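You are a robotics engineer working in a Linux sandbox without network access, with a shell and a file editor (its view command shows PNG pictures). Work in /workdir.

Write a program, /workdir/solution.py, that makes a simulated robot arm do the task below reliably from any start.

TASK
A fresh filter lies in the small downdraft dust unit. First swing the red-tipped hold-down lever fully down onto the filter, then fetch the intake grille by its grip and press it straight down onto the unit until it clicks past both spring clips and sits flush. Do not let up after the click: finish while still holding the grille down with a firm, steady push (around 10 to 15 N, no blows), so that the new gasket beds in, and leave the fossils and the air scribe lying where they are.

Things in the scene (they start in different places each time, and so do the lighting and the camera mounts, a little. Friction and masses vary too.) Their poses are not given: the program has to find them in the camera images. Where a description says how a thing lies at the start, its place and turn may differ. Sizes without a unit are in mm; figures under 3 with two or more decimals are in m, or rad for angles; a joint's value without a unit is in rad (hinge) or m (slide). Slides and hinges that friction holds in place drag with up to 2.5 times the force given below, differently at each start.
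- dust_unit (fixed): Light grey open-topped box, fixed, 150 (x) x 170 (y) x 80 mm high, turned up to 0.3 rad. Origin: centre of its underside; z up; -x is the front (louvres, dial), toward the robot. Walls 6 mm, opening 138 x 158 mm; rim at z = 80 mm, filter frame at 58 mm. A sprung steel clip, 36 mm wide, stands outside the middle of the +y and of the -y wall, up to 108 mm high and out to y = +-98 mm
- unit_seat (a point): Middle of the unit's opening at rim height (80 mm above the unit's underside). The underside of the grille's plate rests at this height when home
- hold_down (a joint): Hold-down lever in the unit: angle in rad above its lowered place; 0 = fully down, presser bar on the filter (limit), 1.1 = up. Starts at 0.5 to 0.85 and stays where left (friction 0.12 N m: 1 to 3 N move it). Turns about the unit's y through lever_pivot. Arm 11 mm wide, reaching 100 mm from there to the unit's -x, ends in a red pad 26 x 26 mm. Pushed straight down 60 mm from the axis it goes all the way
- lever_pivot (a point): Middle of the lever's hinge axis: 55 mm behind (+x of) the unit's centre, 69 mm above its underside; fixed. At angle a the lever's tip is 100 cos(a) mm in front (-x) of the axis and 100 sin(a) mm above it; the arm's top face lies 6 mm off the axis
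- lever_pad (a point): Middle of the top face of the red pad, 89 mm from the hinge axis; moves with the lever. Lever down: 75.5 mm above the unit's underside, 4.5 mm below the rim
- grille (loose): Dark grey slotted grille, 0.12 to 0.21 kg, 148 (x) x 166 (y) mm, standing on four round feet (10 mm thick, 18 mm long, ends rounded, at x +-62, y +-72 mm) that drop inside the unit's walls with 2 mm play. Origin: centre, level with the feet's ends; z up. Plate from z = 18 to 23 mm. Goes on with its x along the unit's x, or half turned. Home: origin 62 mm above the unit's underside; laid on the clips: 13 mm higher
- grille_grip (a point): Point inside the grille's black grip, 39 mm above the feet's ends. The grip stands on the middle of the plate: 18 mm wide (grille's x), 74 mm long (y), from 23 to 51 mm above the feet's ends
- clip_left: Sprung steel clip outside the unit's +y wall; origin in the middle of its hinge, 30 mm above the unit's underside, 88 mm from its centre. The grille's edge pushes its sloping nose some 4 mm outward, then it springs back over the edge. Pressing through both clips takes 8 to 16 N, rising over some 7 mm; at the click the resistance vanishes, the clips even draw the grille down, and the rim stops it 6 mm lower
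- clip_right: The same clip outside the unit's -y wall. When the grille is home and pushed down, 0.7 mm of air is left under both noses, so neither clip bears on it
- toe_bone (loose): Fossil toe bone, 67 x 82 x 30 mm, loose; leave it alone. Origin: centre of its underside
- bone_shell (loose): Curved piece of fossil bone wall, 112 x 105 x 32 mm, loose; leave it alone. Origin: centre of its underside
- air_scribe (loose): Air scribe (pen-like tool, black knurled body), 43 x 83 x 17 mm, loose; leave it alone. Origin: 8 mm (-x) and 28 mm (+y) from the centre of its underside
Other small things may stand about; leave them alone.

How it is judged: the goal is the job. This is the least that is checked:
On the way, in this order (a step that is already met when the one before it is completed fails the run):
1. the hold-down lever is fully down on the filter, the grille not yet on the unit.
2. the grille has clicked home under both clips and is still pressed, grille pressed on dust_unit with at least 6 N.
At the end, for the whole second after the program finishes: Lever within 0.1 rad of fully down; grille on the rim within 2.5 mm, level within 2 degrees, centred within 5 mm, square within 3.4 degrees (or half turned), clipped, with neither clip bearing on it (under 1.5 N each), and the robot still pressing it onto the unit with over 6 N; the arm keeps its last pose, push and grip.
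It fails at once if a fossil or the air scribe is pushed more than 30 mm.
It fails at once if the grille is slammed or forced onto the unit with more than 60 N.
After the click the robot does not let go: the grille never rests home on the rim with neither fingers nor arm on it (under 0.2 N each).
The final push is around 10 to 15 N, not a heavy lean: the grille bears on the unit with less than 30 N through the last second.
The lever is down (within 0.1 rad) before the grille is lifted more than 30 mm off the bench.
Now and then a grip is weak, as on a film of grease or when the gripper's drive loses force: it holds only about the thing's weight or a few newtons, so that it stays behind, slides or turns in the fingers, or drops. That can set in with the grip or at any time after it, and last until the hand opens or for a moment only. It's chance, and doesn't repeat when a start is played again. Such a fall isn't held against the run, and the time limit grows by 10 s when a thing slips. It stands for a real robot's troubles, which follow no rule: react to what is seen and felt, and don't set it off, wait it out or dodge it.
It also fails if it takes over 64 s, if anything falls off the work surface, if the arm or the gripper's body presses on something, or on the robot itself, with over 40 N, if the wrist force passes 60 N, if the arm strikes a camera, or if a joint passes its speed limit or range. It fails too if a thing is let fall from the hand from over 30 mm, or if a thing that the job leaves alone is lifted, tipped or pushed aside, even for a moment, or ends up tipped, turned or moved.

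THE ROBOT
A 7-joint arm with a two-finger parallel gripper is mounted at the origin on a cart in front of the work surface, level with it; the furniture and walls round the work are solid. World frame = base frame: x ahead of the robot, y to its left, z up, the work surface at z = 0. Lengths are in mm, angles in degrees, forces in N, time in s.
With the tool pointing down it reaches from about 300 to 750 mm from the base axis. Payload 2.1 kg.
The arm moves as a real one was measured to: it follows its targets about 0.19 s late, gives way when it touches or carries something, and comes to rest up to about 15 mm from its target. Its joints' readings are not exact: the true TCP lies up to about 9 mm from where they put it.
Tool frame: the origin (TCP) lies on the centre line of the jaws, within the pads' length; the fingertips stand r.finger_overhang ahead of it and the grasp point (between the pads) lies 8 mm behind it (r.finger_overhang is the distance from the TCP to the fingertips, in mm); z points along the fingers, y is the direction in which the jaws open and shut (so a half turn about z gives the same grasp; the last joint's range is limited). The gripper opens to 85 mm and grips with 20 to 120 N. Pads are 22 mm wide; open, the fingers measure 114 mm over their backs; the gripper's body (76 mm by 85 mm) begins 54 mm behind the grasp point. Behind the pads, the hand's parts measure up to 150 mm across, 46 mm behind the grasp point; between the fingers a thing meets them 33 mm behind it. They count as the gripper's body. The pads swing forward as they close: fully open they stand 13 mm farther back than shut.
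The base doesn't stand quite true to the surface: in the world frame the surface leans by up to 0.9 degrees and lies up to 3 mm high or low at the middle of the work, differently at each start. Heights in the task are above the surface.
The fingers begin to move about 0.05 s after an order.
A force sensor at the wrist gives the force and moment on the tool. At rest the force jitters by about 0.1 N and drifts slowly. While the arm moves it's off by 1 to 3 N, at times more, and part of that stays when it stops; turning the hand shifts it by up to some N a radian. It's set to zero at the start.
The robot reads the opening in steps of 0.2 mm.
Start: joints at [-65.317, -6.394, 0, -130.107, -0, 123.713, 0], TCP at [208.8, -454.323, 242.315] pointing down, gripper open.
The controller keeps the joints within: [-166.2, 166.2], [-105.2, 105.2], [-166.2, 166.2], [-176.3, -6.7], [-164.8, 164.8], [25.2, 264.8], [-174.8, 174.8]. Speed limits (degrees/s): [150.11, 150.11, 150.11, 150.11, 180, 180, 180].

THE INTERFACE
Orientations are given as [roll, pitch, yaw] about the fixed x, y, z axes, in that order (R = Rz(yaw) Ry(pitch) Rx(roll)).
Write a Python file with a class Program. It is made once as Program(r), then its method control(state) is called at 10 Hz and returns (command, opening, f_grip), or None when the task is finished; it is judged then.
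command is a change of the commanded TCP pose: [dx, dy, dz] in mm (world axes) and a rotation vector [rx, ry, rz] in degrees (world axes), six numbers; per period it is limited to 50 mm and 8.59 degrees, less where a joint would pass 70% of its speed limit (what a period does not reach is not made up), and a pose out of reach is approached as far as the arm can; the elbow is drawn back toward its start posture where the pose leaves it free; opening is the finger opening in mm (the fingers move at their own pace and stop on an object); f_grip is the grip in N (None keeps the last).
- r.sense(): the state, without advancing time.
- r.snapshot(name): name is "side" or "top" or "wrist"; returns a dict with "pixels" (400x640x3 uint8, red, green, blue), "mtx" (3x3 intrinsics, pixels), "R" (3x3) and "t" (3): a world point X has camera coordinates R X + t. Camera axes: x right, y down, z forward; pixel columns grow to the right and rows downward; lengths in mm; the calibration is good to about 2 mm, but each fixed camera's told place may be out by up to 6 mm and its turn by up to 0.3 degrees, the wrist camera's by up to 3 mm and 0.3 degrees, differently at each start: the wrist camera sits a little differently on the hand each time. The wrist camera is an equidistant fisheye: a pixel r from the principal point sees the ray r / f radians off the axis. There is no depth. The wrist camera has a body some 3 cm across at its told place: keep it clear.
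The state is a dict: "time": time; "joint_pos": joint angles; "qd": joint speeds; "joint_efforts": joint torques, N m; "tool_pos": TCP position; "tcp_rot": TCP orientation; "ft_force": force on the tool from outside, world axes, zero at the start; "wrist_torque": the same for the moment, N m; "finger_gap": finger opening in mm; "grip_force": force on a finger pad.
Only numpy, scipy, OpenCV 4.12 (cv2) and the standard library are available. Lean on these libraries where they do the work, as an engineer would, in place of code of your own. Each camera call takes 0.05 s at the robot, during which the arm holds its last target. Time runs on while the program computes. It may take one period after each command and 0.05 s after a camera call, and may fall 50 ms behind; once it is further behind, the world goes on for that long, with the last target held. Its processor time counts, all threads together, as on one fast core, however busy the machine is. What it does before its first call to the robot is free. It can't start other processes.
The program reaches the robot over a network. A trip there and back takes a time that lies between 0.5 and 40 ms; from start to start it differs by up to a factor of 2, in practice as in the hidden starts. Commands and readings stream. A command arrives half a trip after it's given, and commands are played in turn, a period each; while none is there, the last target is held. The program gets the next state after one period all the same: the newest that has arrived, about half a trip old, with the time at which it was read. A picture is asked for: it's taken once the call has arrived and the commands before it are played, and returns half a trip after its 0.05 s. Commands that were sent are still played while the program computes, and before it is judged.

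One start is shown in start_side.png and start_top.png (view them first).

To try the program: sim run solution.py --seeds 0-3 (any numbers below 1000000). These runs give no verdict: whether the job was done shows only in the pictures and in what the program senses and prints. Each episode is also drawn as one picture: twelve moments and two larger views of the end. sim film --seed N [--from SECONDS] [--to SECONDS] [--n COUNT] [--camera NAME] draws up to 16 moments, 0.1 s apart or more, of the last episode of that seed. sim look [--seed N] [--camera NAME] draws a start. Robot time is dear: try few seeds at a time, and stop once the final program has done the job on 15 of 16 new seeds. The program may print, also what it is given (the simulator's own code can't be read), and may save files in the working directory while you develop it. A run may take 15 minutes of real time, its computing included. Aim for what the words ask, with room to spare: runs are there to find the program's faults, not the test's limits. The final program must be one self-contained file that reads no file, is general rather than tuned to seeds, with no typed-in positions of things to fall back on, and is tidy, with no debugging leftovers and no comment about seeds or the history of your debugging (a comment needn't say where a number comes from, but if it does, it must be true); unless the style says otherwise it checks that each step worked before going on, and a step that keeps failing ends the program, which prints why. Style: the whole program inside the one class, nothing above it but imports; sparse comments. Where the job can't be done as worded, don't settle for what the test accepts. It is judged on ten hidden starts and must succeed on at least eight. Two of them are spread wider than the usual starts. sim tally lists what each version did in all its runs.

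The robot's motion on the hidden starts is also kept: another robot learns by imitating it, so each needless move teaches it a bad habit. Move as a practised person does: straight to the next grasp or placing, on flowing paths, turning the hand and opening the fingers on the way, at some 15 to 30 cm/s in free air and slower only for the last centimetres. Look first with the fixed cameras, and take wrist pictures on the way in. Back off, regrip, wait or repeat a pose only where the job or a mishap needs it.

View /workdir/start_side.png

View /workdir/start_top.png

```bash
cd /workdir; ls -la; sim --help; sim run --help; sim look --help; sim film --help; nproc; python3 -c "import cv2,scipy;print(cv2.__version__,scipy.__version__)"
```

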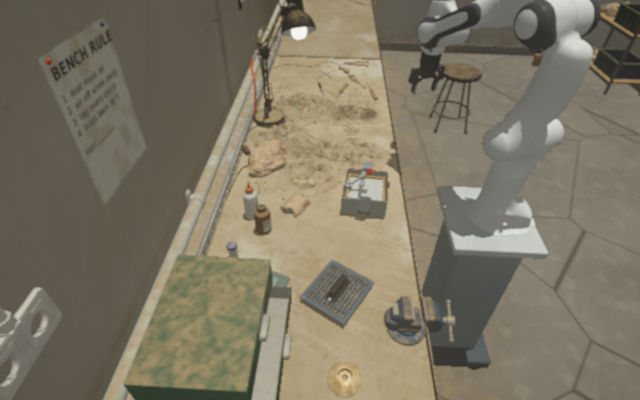

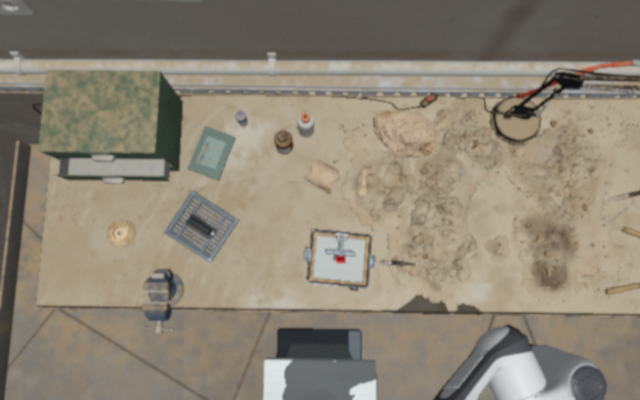

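```text
total 612
drwxr-xr-x  3 agent agent   4096 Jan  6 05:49 .
drwxr-xr-x 23 root  root    4096 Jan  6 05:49 ..
drwxr-xr-x  2 agent agent   4096 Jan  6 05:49 pics
-rw-r--r--  1 agent agent 297361 Jan  1  1970 start_side.png
-rw-r--r--  1 agent agent 314482 Jan  1  1970 start_top.png
usage: sim [-h] {run,look,film,tally} ...

positional arguments:
  {run,look,film,tally}

options:
  -h, --help            show this help message and exit
usage: sim run [-h] [--seeds SEEDS] [--film] program

positional arguments:
  program

options:
  -h, --help     show this help message and exit
  --seeds SEEDS
  --film
usage: sim look [-h] [--seed SEED] [--camera CAMERA]

options:
  -h, --help       show this help message and exit
  --seed SEED
  --camera CAMERA
usage: sim film [-h] [--seed SEED] [--from START] [--to STOP] [--n N]
                [--camera CAMERA]

options:
  -h, --help       show this help message and exit
  --seed SEED
  --from START
  --to STOP
  --n N
  --camera CAMERA
4
4.12.0 1.16.1
```

```bash
cd /workdir; for s in 0 1 2 3; do sim look --seed $s --camera top; done; sim look --seed 0 --camera wrist; sim look --seed 0; ls pics; sim tally
```

```text
picture: /workdir/pics/look_1.png
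picture: /workdir/pics/look_2.png
picture: /workdir/pics/look_3.png
picture: /workdir/pics/look_4.png
picture: /workdir/pics/look_5.png
picture: /workdir/pics/look_6.png
look_1.png
look_2.png
look_3.png
look_4.png
look_5.png
look_6.png
no runs yet
```

```bash
cd /workdir; mkdir -p data dev; cat > dev/snap.py <<'E'
import numpy as np, pickle, time, os
class Program:
    def __init__(s,r):
        s.r=r
        d={n:r.snapshot(n) for n in ("top","side","wrist")}
        d['state']=r.sense(); d['fo']=r.finger_overhang
        k=len([f for f in os.listdir('/workdir/data') if f.startswith('s_')])
        pickle.dump(d,open('/workdir/data/s_%d.pkl'%time.time_ns(),'wb'))
        print(d['state'],d['fo'],[a for a in dir(r) if a[0]!='_'])
        for n in ("top","side","wrist"):
            print(n,d[n]['mtx'].round(1).tolist(),d[n]['R'].round(3).tolist(),(-d[n]['R'].T@d[n]['t']).round(1), d[n].keys())
    def control(s,st): return None
E
sim run dev/snap.py --seeds 0-1; ls data; python3 -c "
import cv2,numpy as np
I=[cv2.imread('pics/look_%d.png'%i) for i in range(1,7)]
print([i.shape for i in I])
cv2.imwrite('dev/a.png',np.vstack([np.hstack(I[0:2]),np.hstack(I[2:4]),np.hstack(I[4:6])]))"
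```

View /workdir/dev/a.png

```text
seed 0: ran (1.47 s)
  peaks (forces smoothed over 0.04 s; joint_speed as a share of its limit): {'wrist_N': 0.05, 'joint_speed': 0.0}
  printed:
    {'time': 0.1667, 'joint_pos': array([-6.53169899e+01, -6.26319826e+00, -4.06872659e-04, -1.30122426e+02,
           -4.77267304e-05,  1.23722615e+02,  5.07199390e-05]), 'qd': array([ 0.14105402,  0.08213249, -0.21092087, -0.09461633, -0.03771916,
           -0.0140249 , -0.11351949]), 'joint_efforts': array([ -0.17634701, -26.74347754,  -0.29925793,  23.1467781 ,
             0.69830807,   2.46837544,   0.06411437]), 'tool_pos': array([ 208.68404402, -454.074897  ,  241.06669961]), 'tcp_rot': array([-1.79999995e+02,  1.36612700e-01, -6.53174185e+01]), 'ft_force': array([0.07674815, 0.04075793, 0.04082125]), 'wrist_torque': array([-0.00758851, -0.00257576,  0.00865005]), 'grip_force': 0.0, 'finger_gap': 85.491} 11.0 ['PlanningError', 'finger_overhang', 'sense', 'snapshot']
    top [[495.9, 0.0, 313.4], [0.0, 495.9, 201.1], [0.0, 0.0, 1.0]] [[0.003, -1.0, -0.006], [-0.988, -0.002, -0.157], [0.157, 0.007, -0.988]] [ 384.6   24.1 1440.2] dict_keys(['pixels', 'mtx', 'R', 't'])
    side [[393.3, 0.0, 321.3], [0.0, 393.3, 191.6], [0.0, 0.0, 1.0]] [[-0.999, -0.041, -0.01], [-0.019, 0.635, -0.773], [0.038, -0.772, -0.635]] [ 525.4 1029.3  952.2] dict_keys(['pixels', 'mtx', 'R', 't'])
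    wrist [[309.7, 0.0, 315.5], [0.0, 309.7, 198.0], [0.0, 0.0, 1.0]] [[0.908, 0.419, -0.0], [0.4, -0.869, 0.291], [0.122, -0.265, -0.957]] [ 181.6 -384.3  372.4] dict_keys(['pixels', 'mtx', 'R', 't'])
seed 1: ran (1.47 s)
  peaks (forces smoothed over 0.04 s; joint_speed as a share of its limit): {'wrist_N': 0.05, 'joint_speed': 0.0}
  printed:
    {'time': 0.1667, 'joint_pos': array([-6.53173462e+01, -6.26414452e+00, -1.66050340e-04, -1.30121953e+02,
           -6.22197556e-05,  1.23722794e+02,  6.49555717e-04]), 'qd': array([-0.14467776, -0.00149107, -0.11932222,  0.12533231, -0.01924591,
           -0.00320747, -0.11183448]), 'joint_efforts': array([ 3.28518288e-01, -2.68816646e+01,  2.62093932e-01,  2.31456599e+01,
            6.53227975e-01,  2.56727554e+00, -1.06365619e-02]), 'tool_pos': array([ 208.68545677, -454.0806203 ,  241.07896493]), 'tcp_rot': array([ 1.79999965e+02,  1.35014166e-01, -6.53181262e+01]), 'ft_force': array([-0.01487168,  0.14315056,  0.0213774 ]), 'wrist_torque': array([ 0.01081739, -0.00901705, -0.00199334]), 'grip_force': 0.0, 'finger_gap': 85.491} 11.0 ['PlanningError', 'finger_overhang', 'sense', 'snapshot']
    top [[495.9, 0.0, 313.4], [0.0, 495.9, 201.1], [0.0, 0.0, 1.0]] [[-0.019, -1.0, 0.005], [-0.992, 0.018, -0.121], [0.121, -0.007, -0.993]] [ 401.9   26.7 1435.2] dict_keys(['pixels', 'mtx', 'R', 't'])
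    side [[393.3, 0.0, 321.3], [0.0, 393.3, 191.6], [0.0, 0.0, 1.0]] [[-1.0, -0.025, 0.007], [-0.021, 0.638, -0.77], [0.015, -0.769, -0.639]] [ 554.7 1043.   963.7] dict_keys(['pixels', 'mtx', 'R', 't'])
    wrist [[309.7, 0.0, 315.5], [0.0, 309.7, 198.0], [0.0, 0.0, 1.0]] [[0.908, 0.419, -0.0], [0.4, -0.869, 0.291], [0.122, -0.265, -0.957]] [ 181.6 -384.3  372.4] dict_keys(['pixels', 'mtx', 'R', 't'])
2 run
s_1799214594890231738.pkl
s_1799214594954801066.pkl
[(400, 640, 3), (400, 640, 3), (400, 640, 3), (400, 640, 3), (400, 640, 3), (400, 640, 3)]
```

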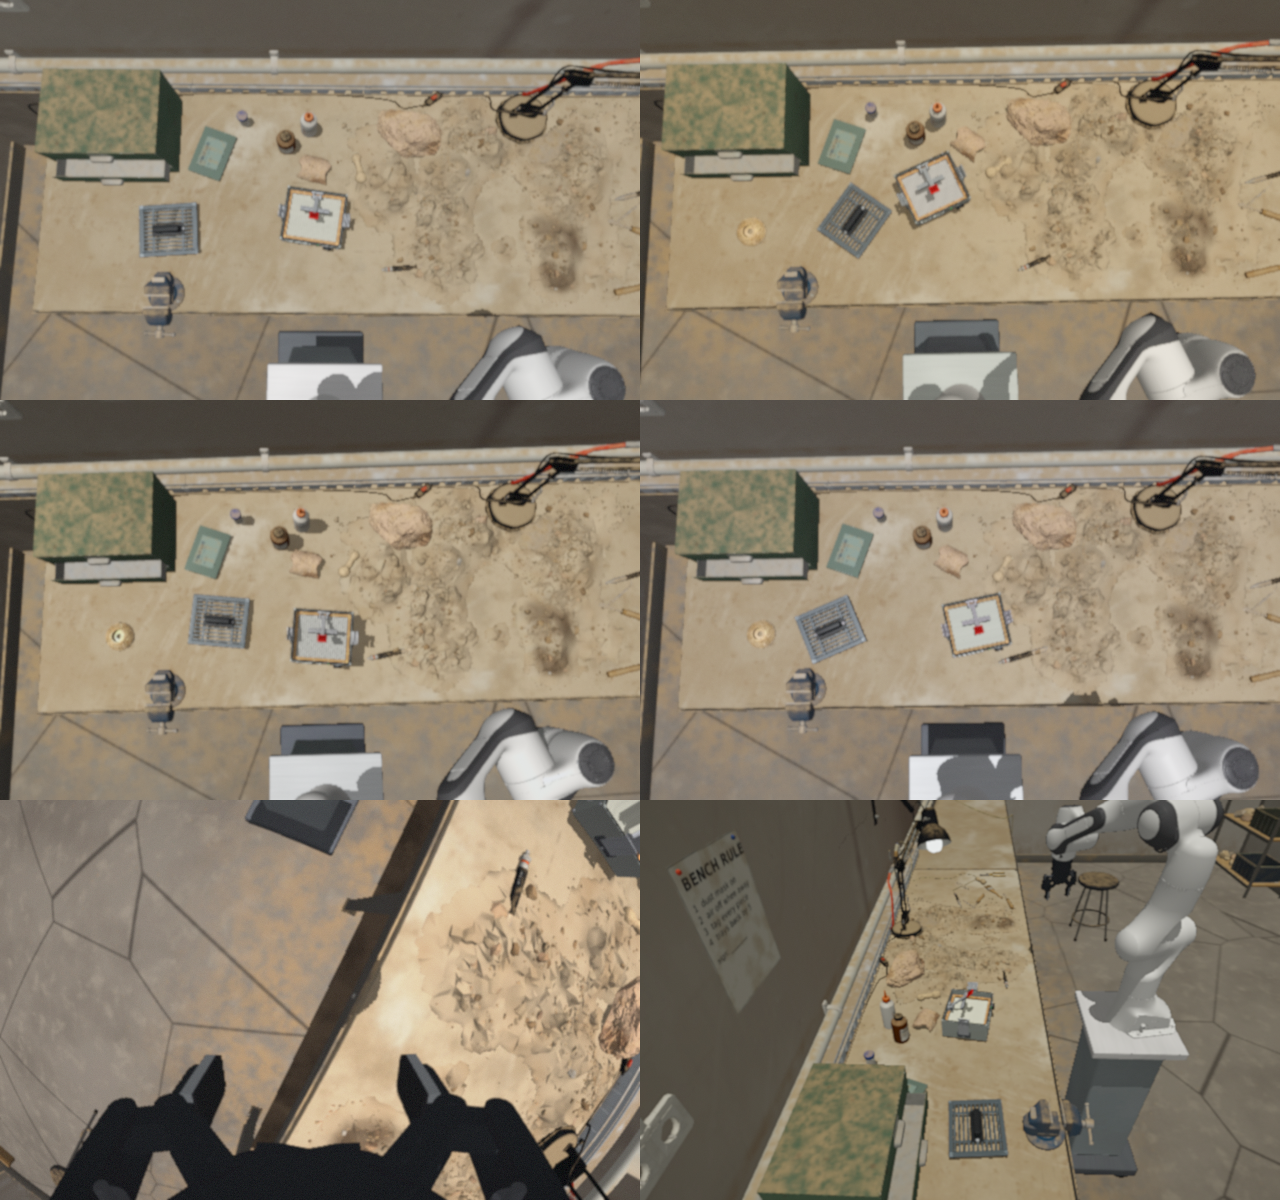

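```bash
cd /workdir; cat > dev/z.py <<'E'
import cv2,numpy as np,pickle,glob
rows=[]
for f in sorted(glob.glob('data/s_*')):
    d=pickle.load(open(f,'rb'))
    a=cv2.resize(d['top']['pixels'][130:290,120:380,::-1],None,fx=3.5,fy=3.5,interpolation=cv2.INTER_CUBIC)
    b=cv2.resize(d['side']['pixels'][150:374,260:440,::-1],None,fx=2.5,fy=2.5,interpolation=cv2.INTER_CUBIC)
    rows.append(np.hstack([a,b]))
cv2.imwrite('dev/a.png',np.vstack(rows))
E
python3 dev/z.py; for s in 4 5 6 7 8 9 10 11 12 13 14 15; do sim look --seed $s --camera top; done >/dev/null;  python3 -c "
import cv2,numpy as np
I=[cv2.imread('pics/look_%d.png'%i)[80:330,60:460] for i in range(7,19)]
cv2.imwrite('dev/b.png',np.vstack([np.hstack(I[i:i+3]) for i in (0,3,6,9)]))"
```

View /workdir/dev/a.png

View /workdir/dev/b.png

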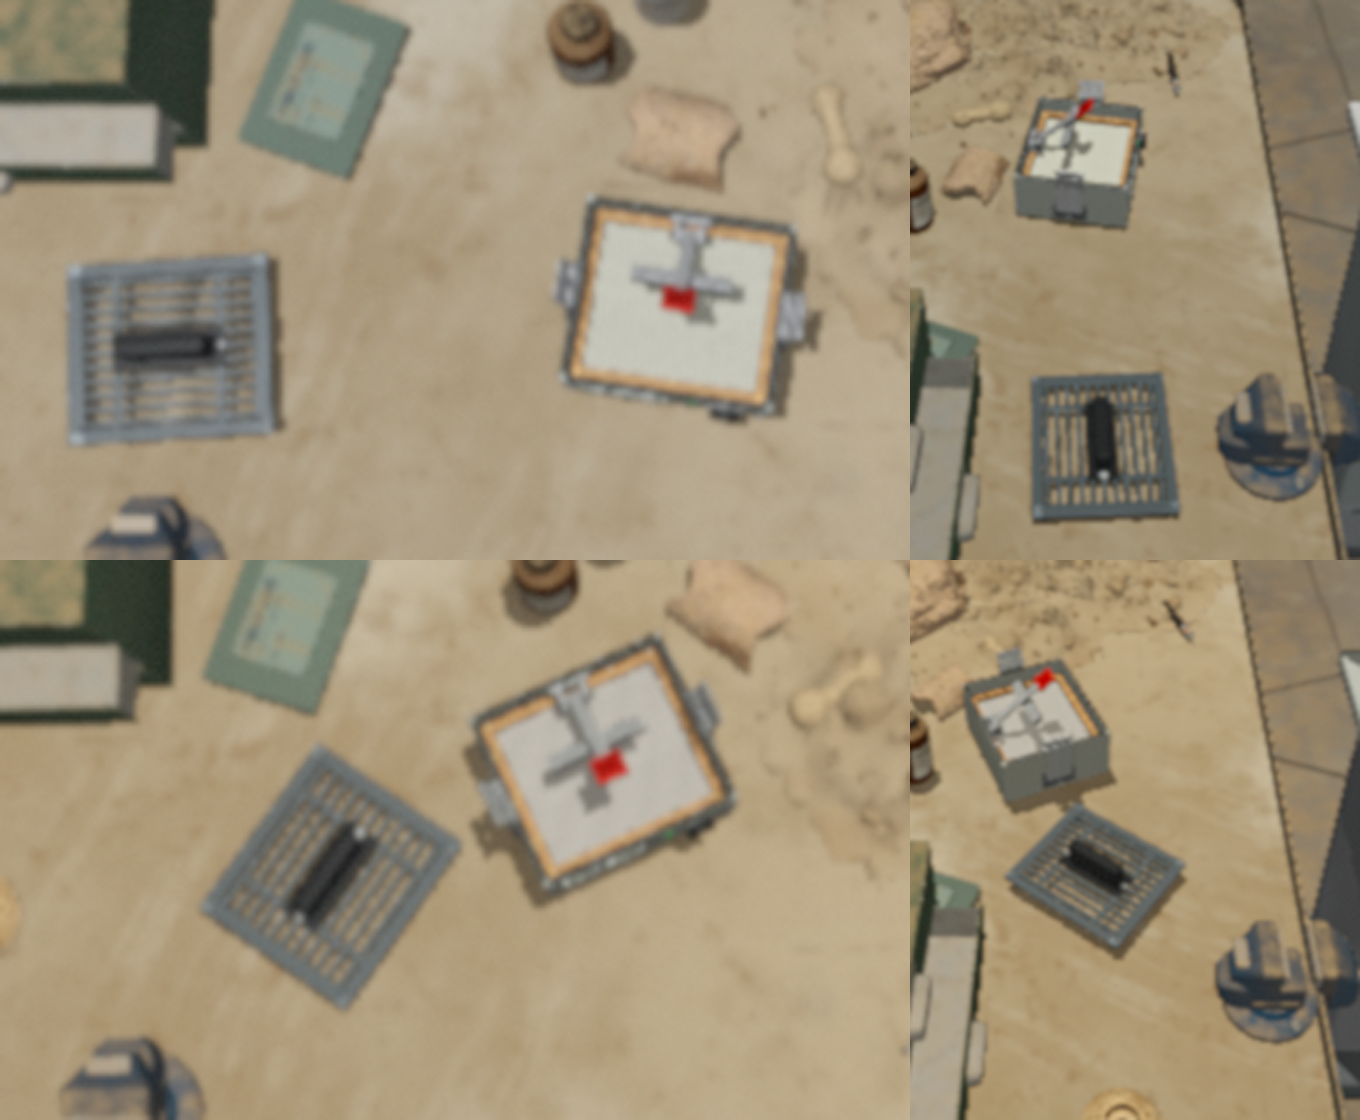

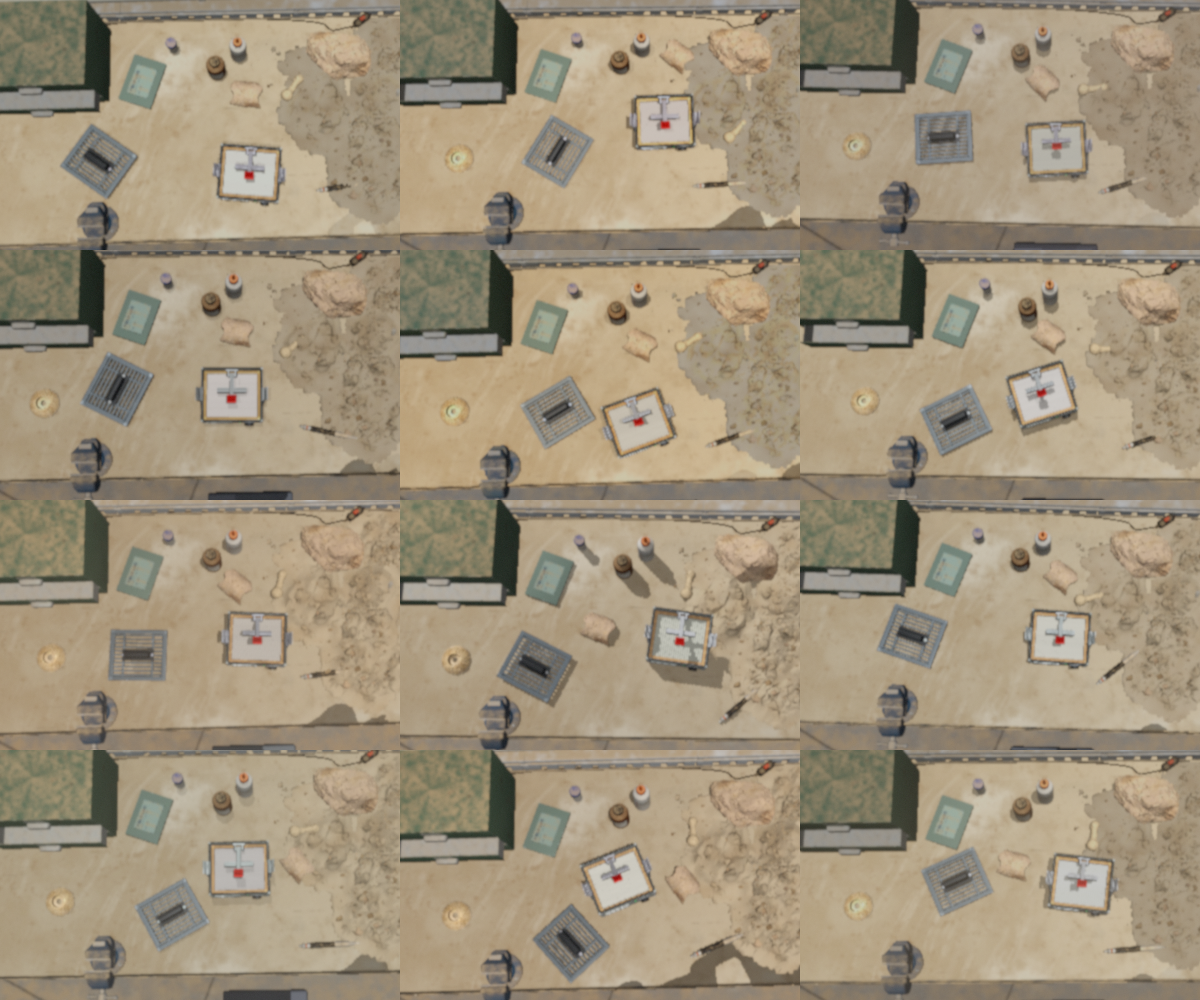

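```bash
cd /workdir; cat > dev/coarse.py <<'E'
import cv2,numpy as np,pickle,glob,time
cv2.setNumThreads(1)
STEP=4.0; X0,X1,Y0,Y1=200,880,-500,700
def project(cam,P):
    c=P@cam['R'].T+cam['t']; K=cam['mtx']
    if cam.get('fish'):
        r=np.maximum(np.hypot(c[...,0],c[...,1]),1e-9); u=c[...,:2]*(np.arctan2(r,c[...,2])/r)[...,None]
    else: u=c[...,:2]/c[...,2:]
    return u*[K[0,0],K[1,1]]+K[:2,2]
def feats(rgb):
    f=rgb.astype(np.float32)+8
    return np.dstack([3*(f[...,0]-f[...,2])/(f[...,0]+f[...,2]),np.log(f.mean(2))])
def tmpl(kind,yaw):
    g=(np.arange(-29,29.01,0.5))*STEP
    X,Y=np.meshgrid(g,g,indexing='ij'); c,s=np.cos(yaw),np.sin(yaw)
    x,y=c*X+s*Y,-s*X+c*Y
    T=np.zeros(X.shape+(3,),np.uint8); T[:]=(185,168,135)
    L={'unit':[(0,0,18,97,(150,150,155)),(0,0,76,86,(100,100,98)),(0,0,68,78,(215,170,110)),(0,0,59,69,(200,200,195)),(-10,0,11,13,(200,30,30))],
       'grille':[(0,0,74,83,(110,117,122)),(0,0,62,71,(118,114,108)),(0,0,11,37,(40,40,40))]}[kind]
    for cx,cy,hx,hy,col in L: T[(abs(x-cx)<hx)&(abs(y-cy)<hy)]=col
    return feats(cv2.GaussianBlur(T,(0,0),1.5)[::2,::2])
def find(cam,kind,z,yaws):
    X,Y=np.meshgrid(np.arange(X0,X1,STEP),np.arange(Y0,Y1,STEP),indexing='ij')
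    uv=project(cam,np.dstack([X,Y,np.full_like(X,z)])).astype(np.float32)
    F=feats(cv2.remap(cam['pixels'],uv,None,cv2.INTER_LINEAR,borderMode=cv2.BORDER_REPLICATE))
    Ts=[tmpl(kind,y) for y in yaws]
    t=time.time()
    S=np.array([cv2.matchTemplate(F,T,cv2.TM_CCOEFF_NORMED) for T in Ts])
    k,i,j=np.unravel_index(S.argmax(),S.shape)
    M=S.max(0); M[max(i-20,0):i+20,max(j-20,0):j+20]=0
    return np.array([X[i+29,j+29],Y[i+29,j+29],yaws[k]]),S.max(),M.max(),time.time()-t
if __name__=='__main__':
    d=pickle.load(open(sorted(glob.glob('data/s_*'))[0],'rb'))['top']
    for i in [1,2,3,4]+list(range(7,19)):
        d['pixels']=cv2.imread('pics/look_%d.png'%i)[...,::-1].copy()
        o=''
        for k,z,y in(('unit',70,np.arange(-36,37,6)),('grille',25,np.arange(-90,90,7.5))):
            p,a,b,t=find(d,k,z,np.radians(y)); o+='%s %d %d %d %.2f %.2f t%.2f | '%(k,p[0],p[1],np.degrees(p[2]),a,b,t)
        print(i,o)
E
python3 dev/coarse.py
```

```text
1 unit 560 32 -6 0.64 0.23 t0.05 | grille 528 448 0 0.88 0.48 t0.09 | 
2 unit 644 96 24 0.78 0.23 t0.05 | grille 556 320 52 0.91 0.49 t0.08 | 
3 unit 504 8 -6 0.71 0.23 t0.05 | grille 552 304 -7 0.86 0.51 t0.08 | 
4 unit 536 -32 12 0.83 0.24 t0.04 | grille 528 388 22 0.89 0.47 t0.09 | 
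7 unit 460 44 -6 0.86 0.24 t0.04 | grille 496 476 -37 0.91 0.47 t0.10 | 
8 unit 604 4 0 0.84 0.25 t0.04 | grille 524 308 59 0.91 0.48 t0.08 | 
9 unit 528 24 6 0.61 0.24 t0.05 | grille 564 352 7 0.91 0.50 t0.09 | 
10 unit 536 96 0 0.87 0.23 t0.05 | grille 556 424 67 0.92 0.49 t0.08 | 
11 unit 464 76 18 0.72 0.25 t0.04 | grille 492 308 29 0.91 0.46 t0.08 | 
12 unit 540 68 18 0.68 0.24 t0.04 | grille 468 308 29 0.76 0.45 t0.08 | 
13 unit 556 24 0 0.78 0.25 t0.05 | grille 512 364 0 0.90 0.49 t0.09 | 
14 unit 556 -40 -6 0.77 0.22 t0.04 | grille 480 372 -29 0.83 0.50 t0.08 | 
15 unit 560 16 -6 0.85 0.24 t0.04 | grille 568 440 -14 0.89 0.50 t0.08 | 
16 unit 608 76 0 0.86 0.24 t0.05 | grille 484 268 29 0.89 0.48 t0.09 | 
17 unit 584 136 24 0.65 0.23 t0.04 | grille 404 268 -45 0.90 0.44 t0.08 | 
18 unit 572 -44 -6 0.76 0.23 t0.04 | grille 580 312 22 0.88 0.48 t0.09 |
```

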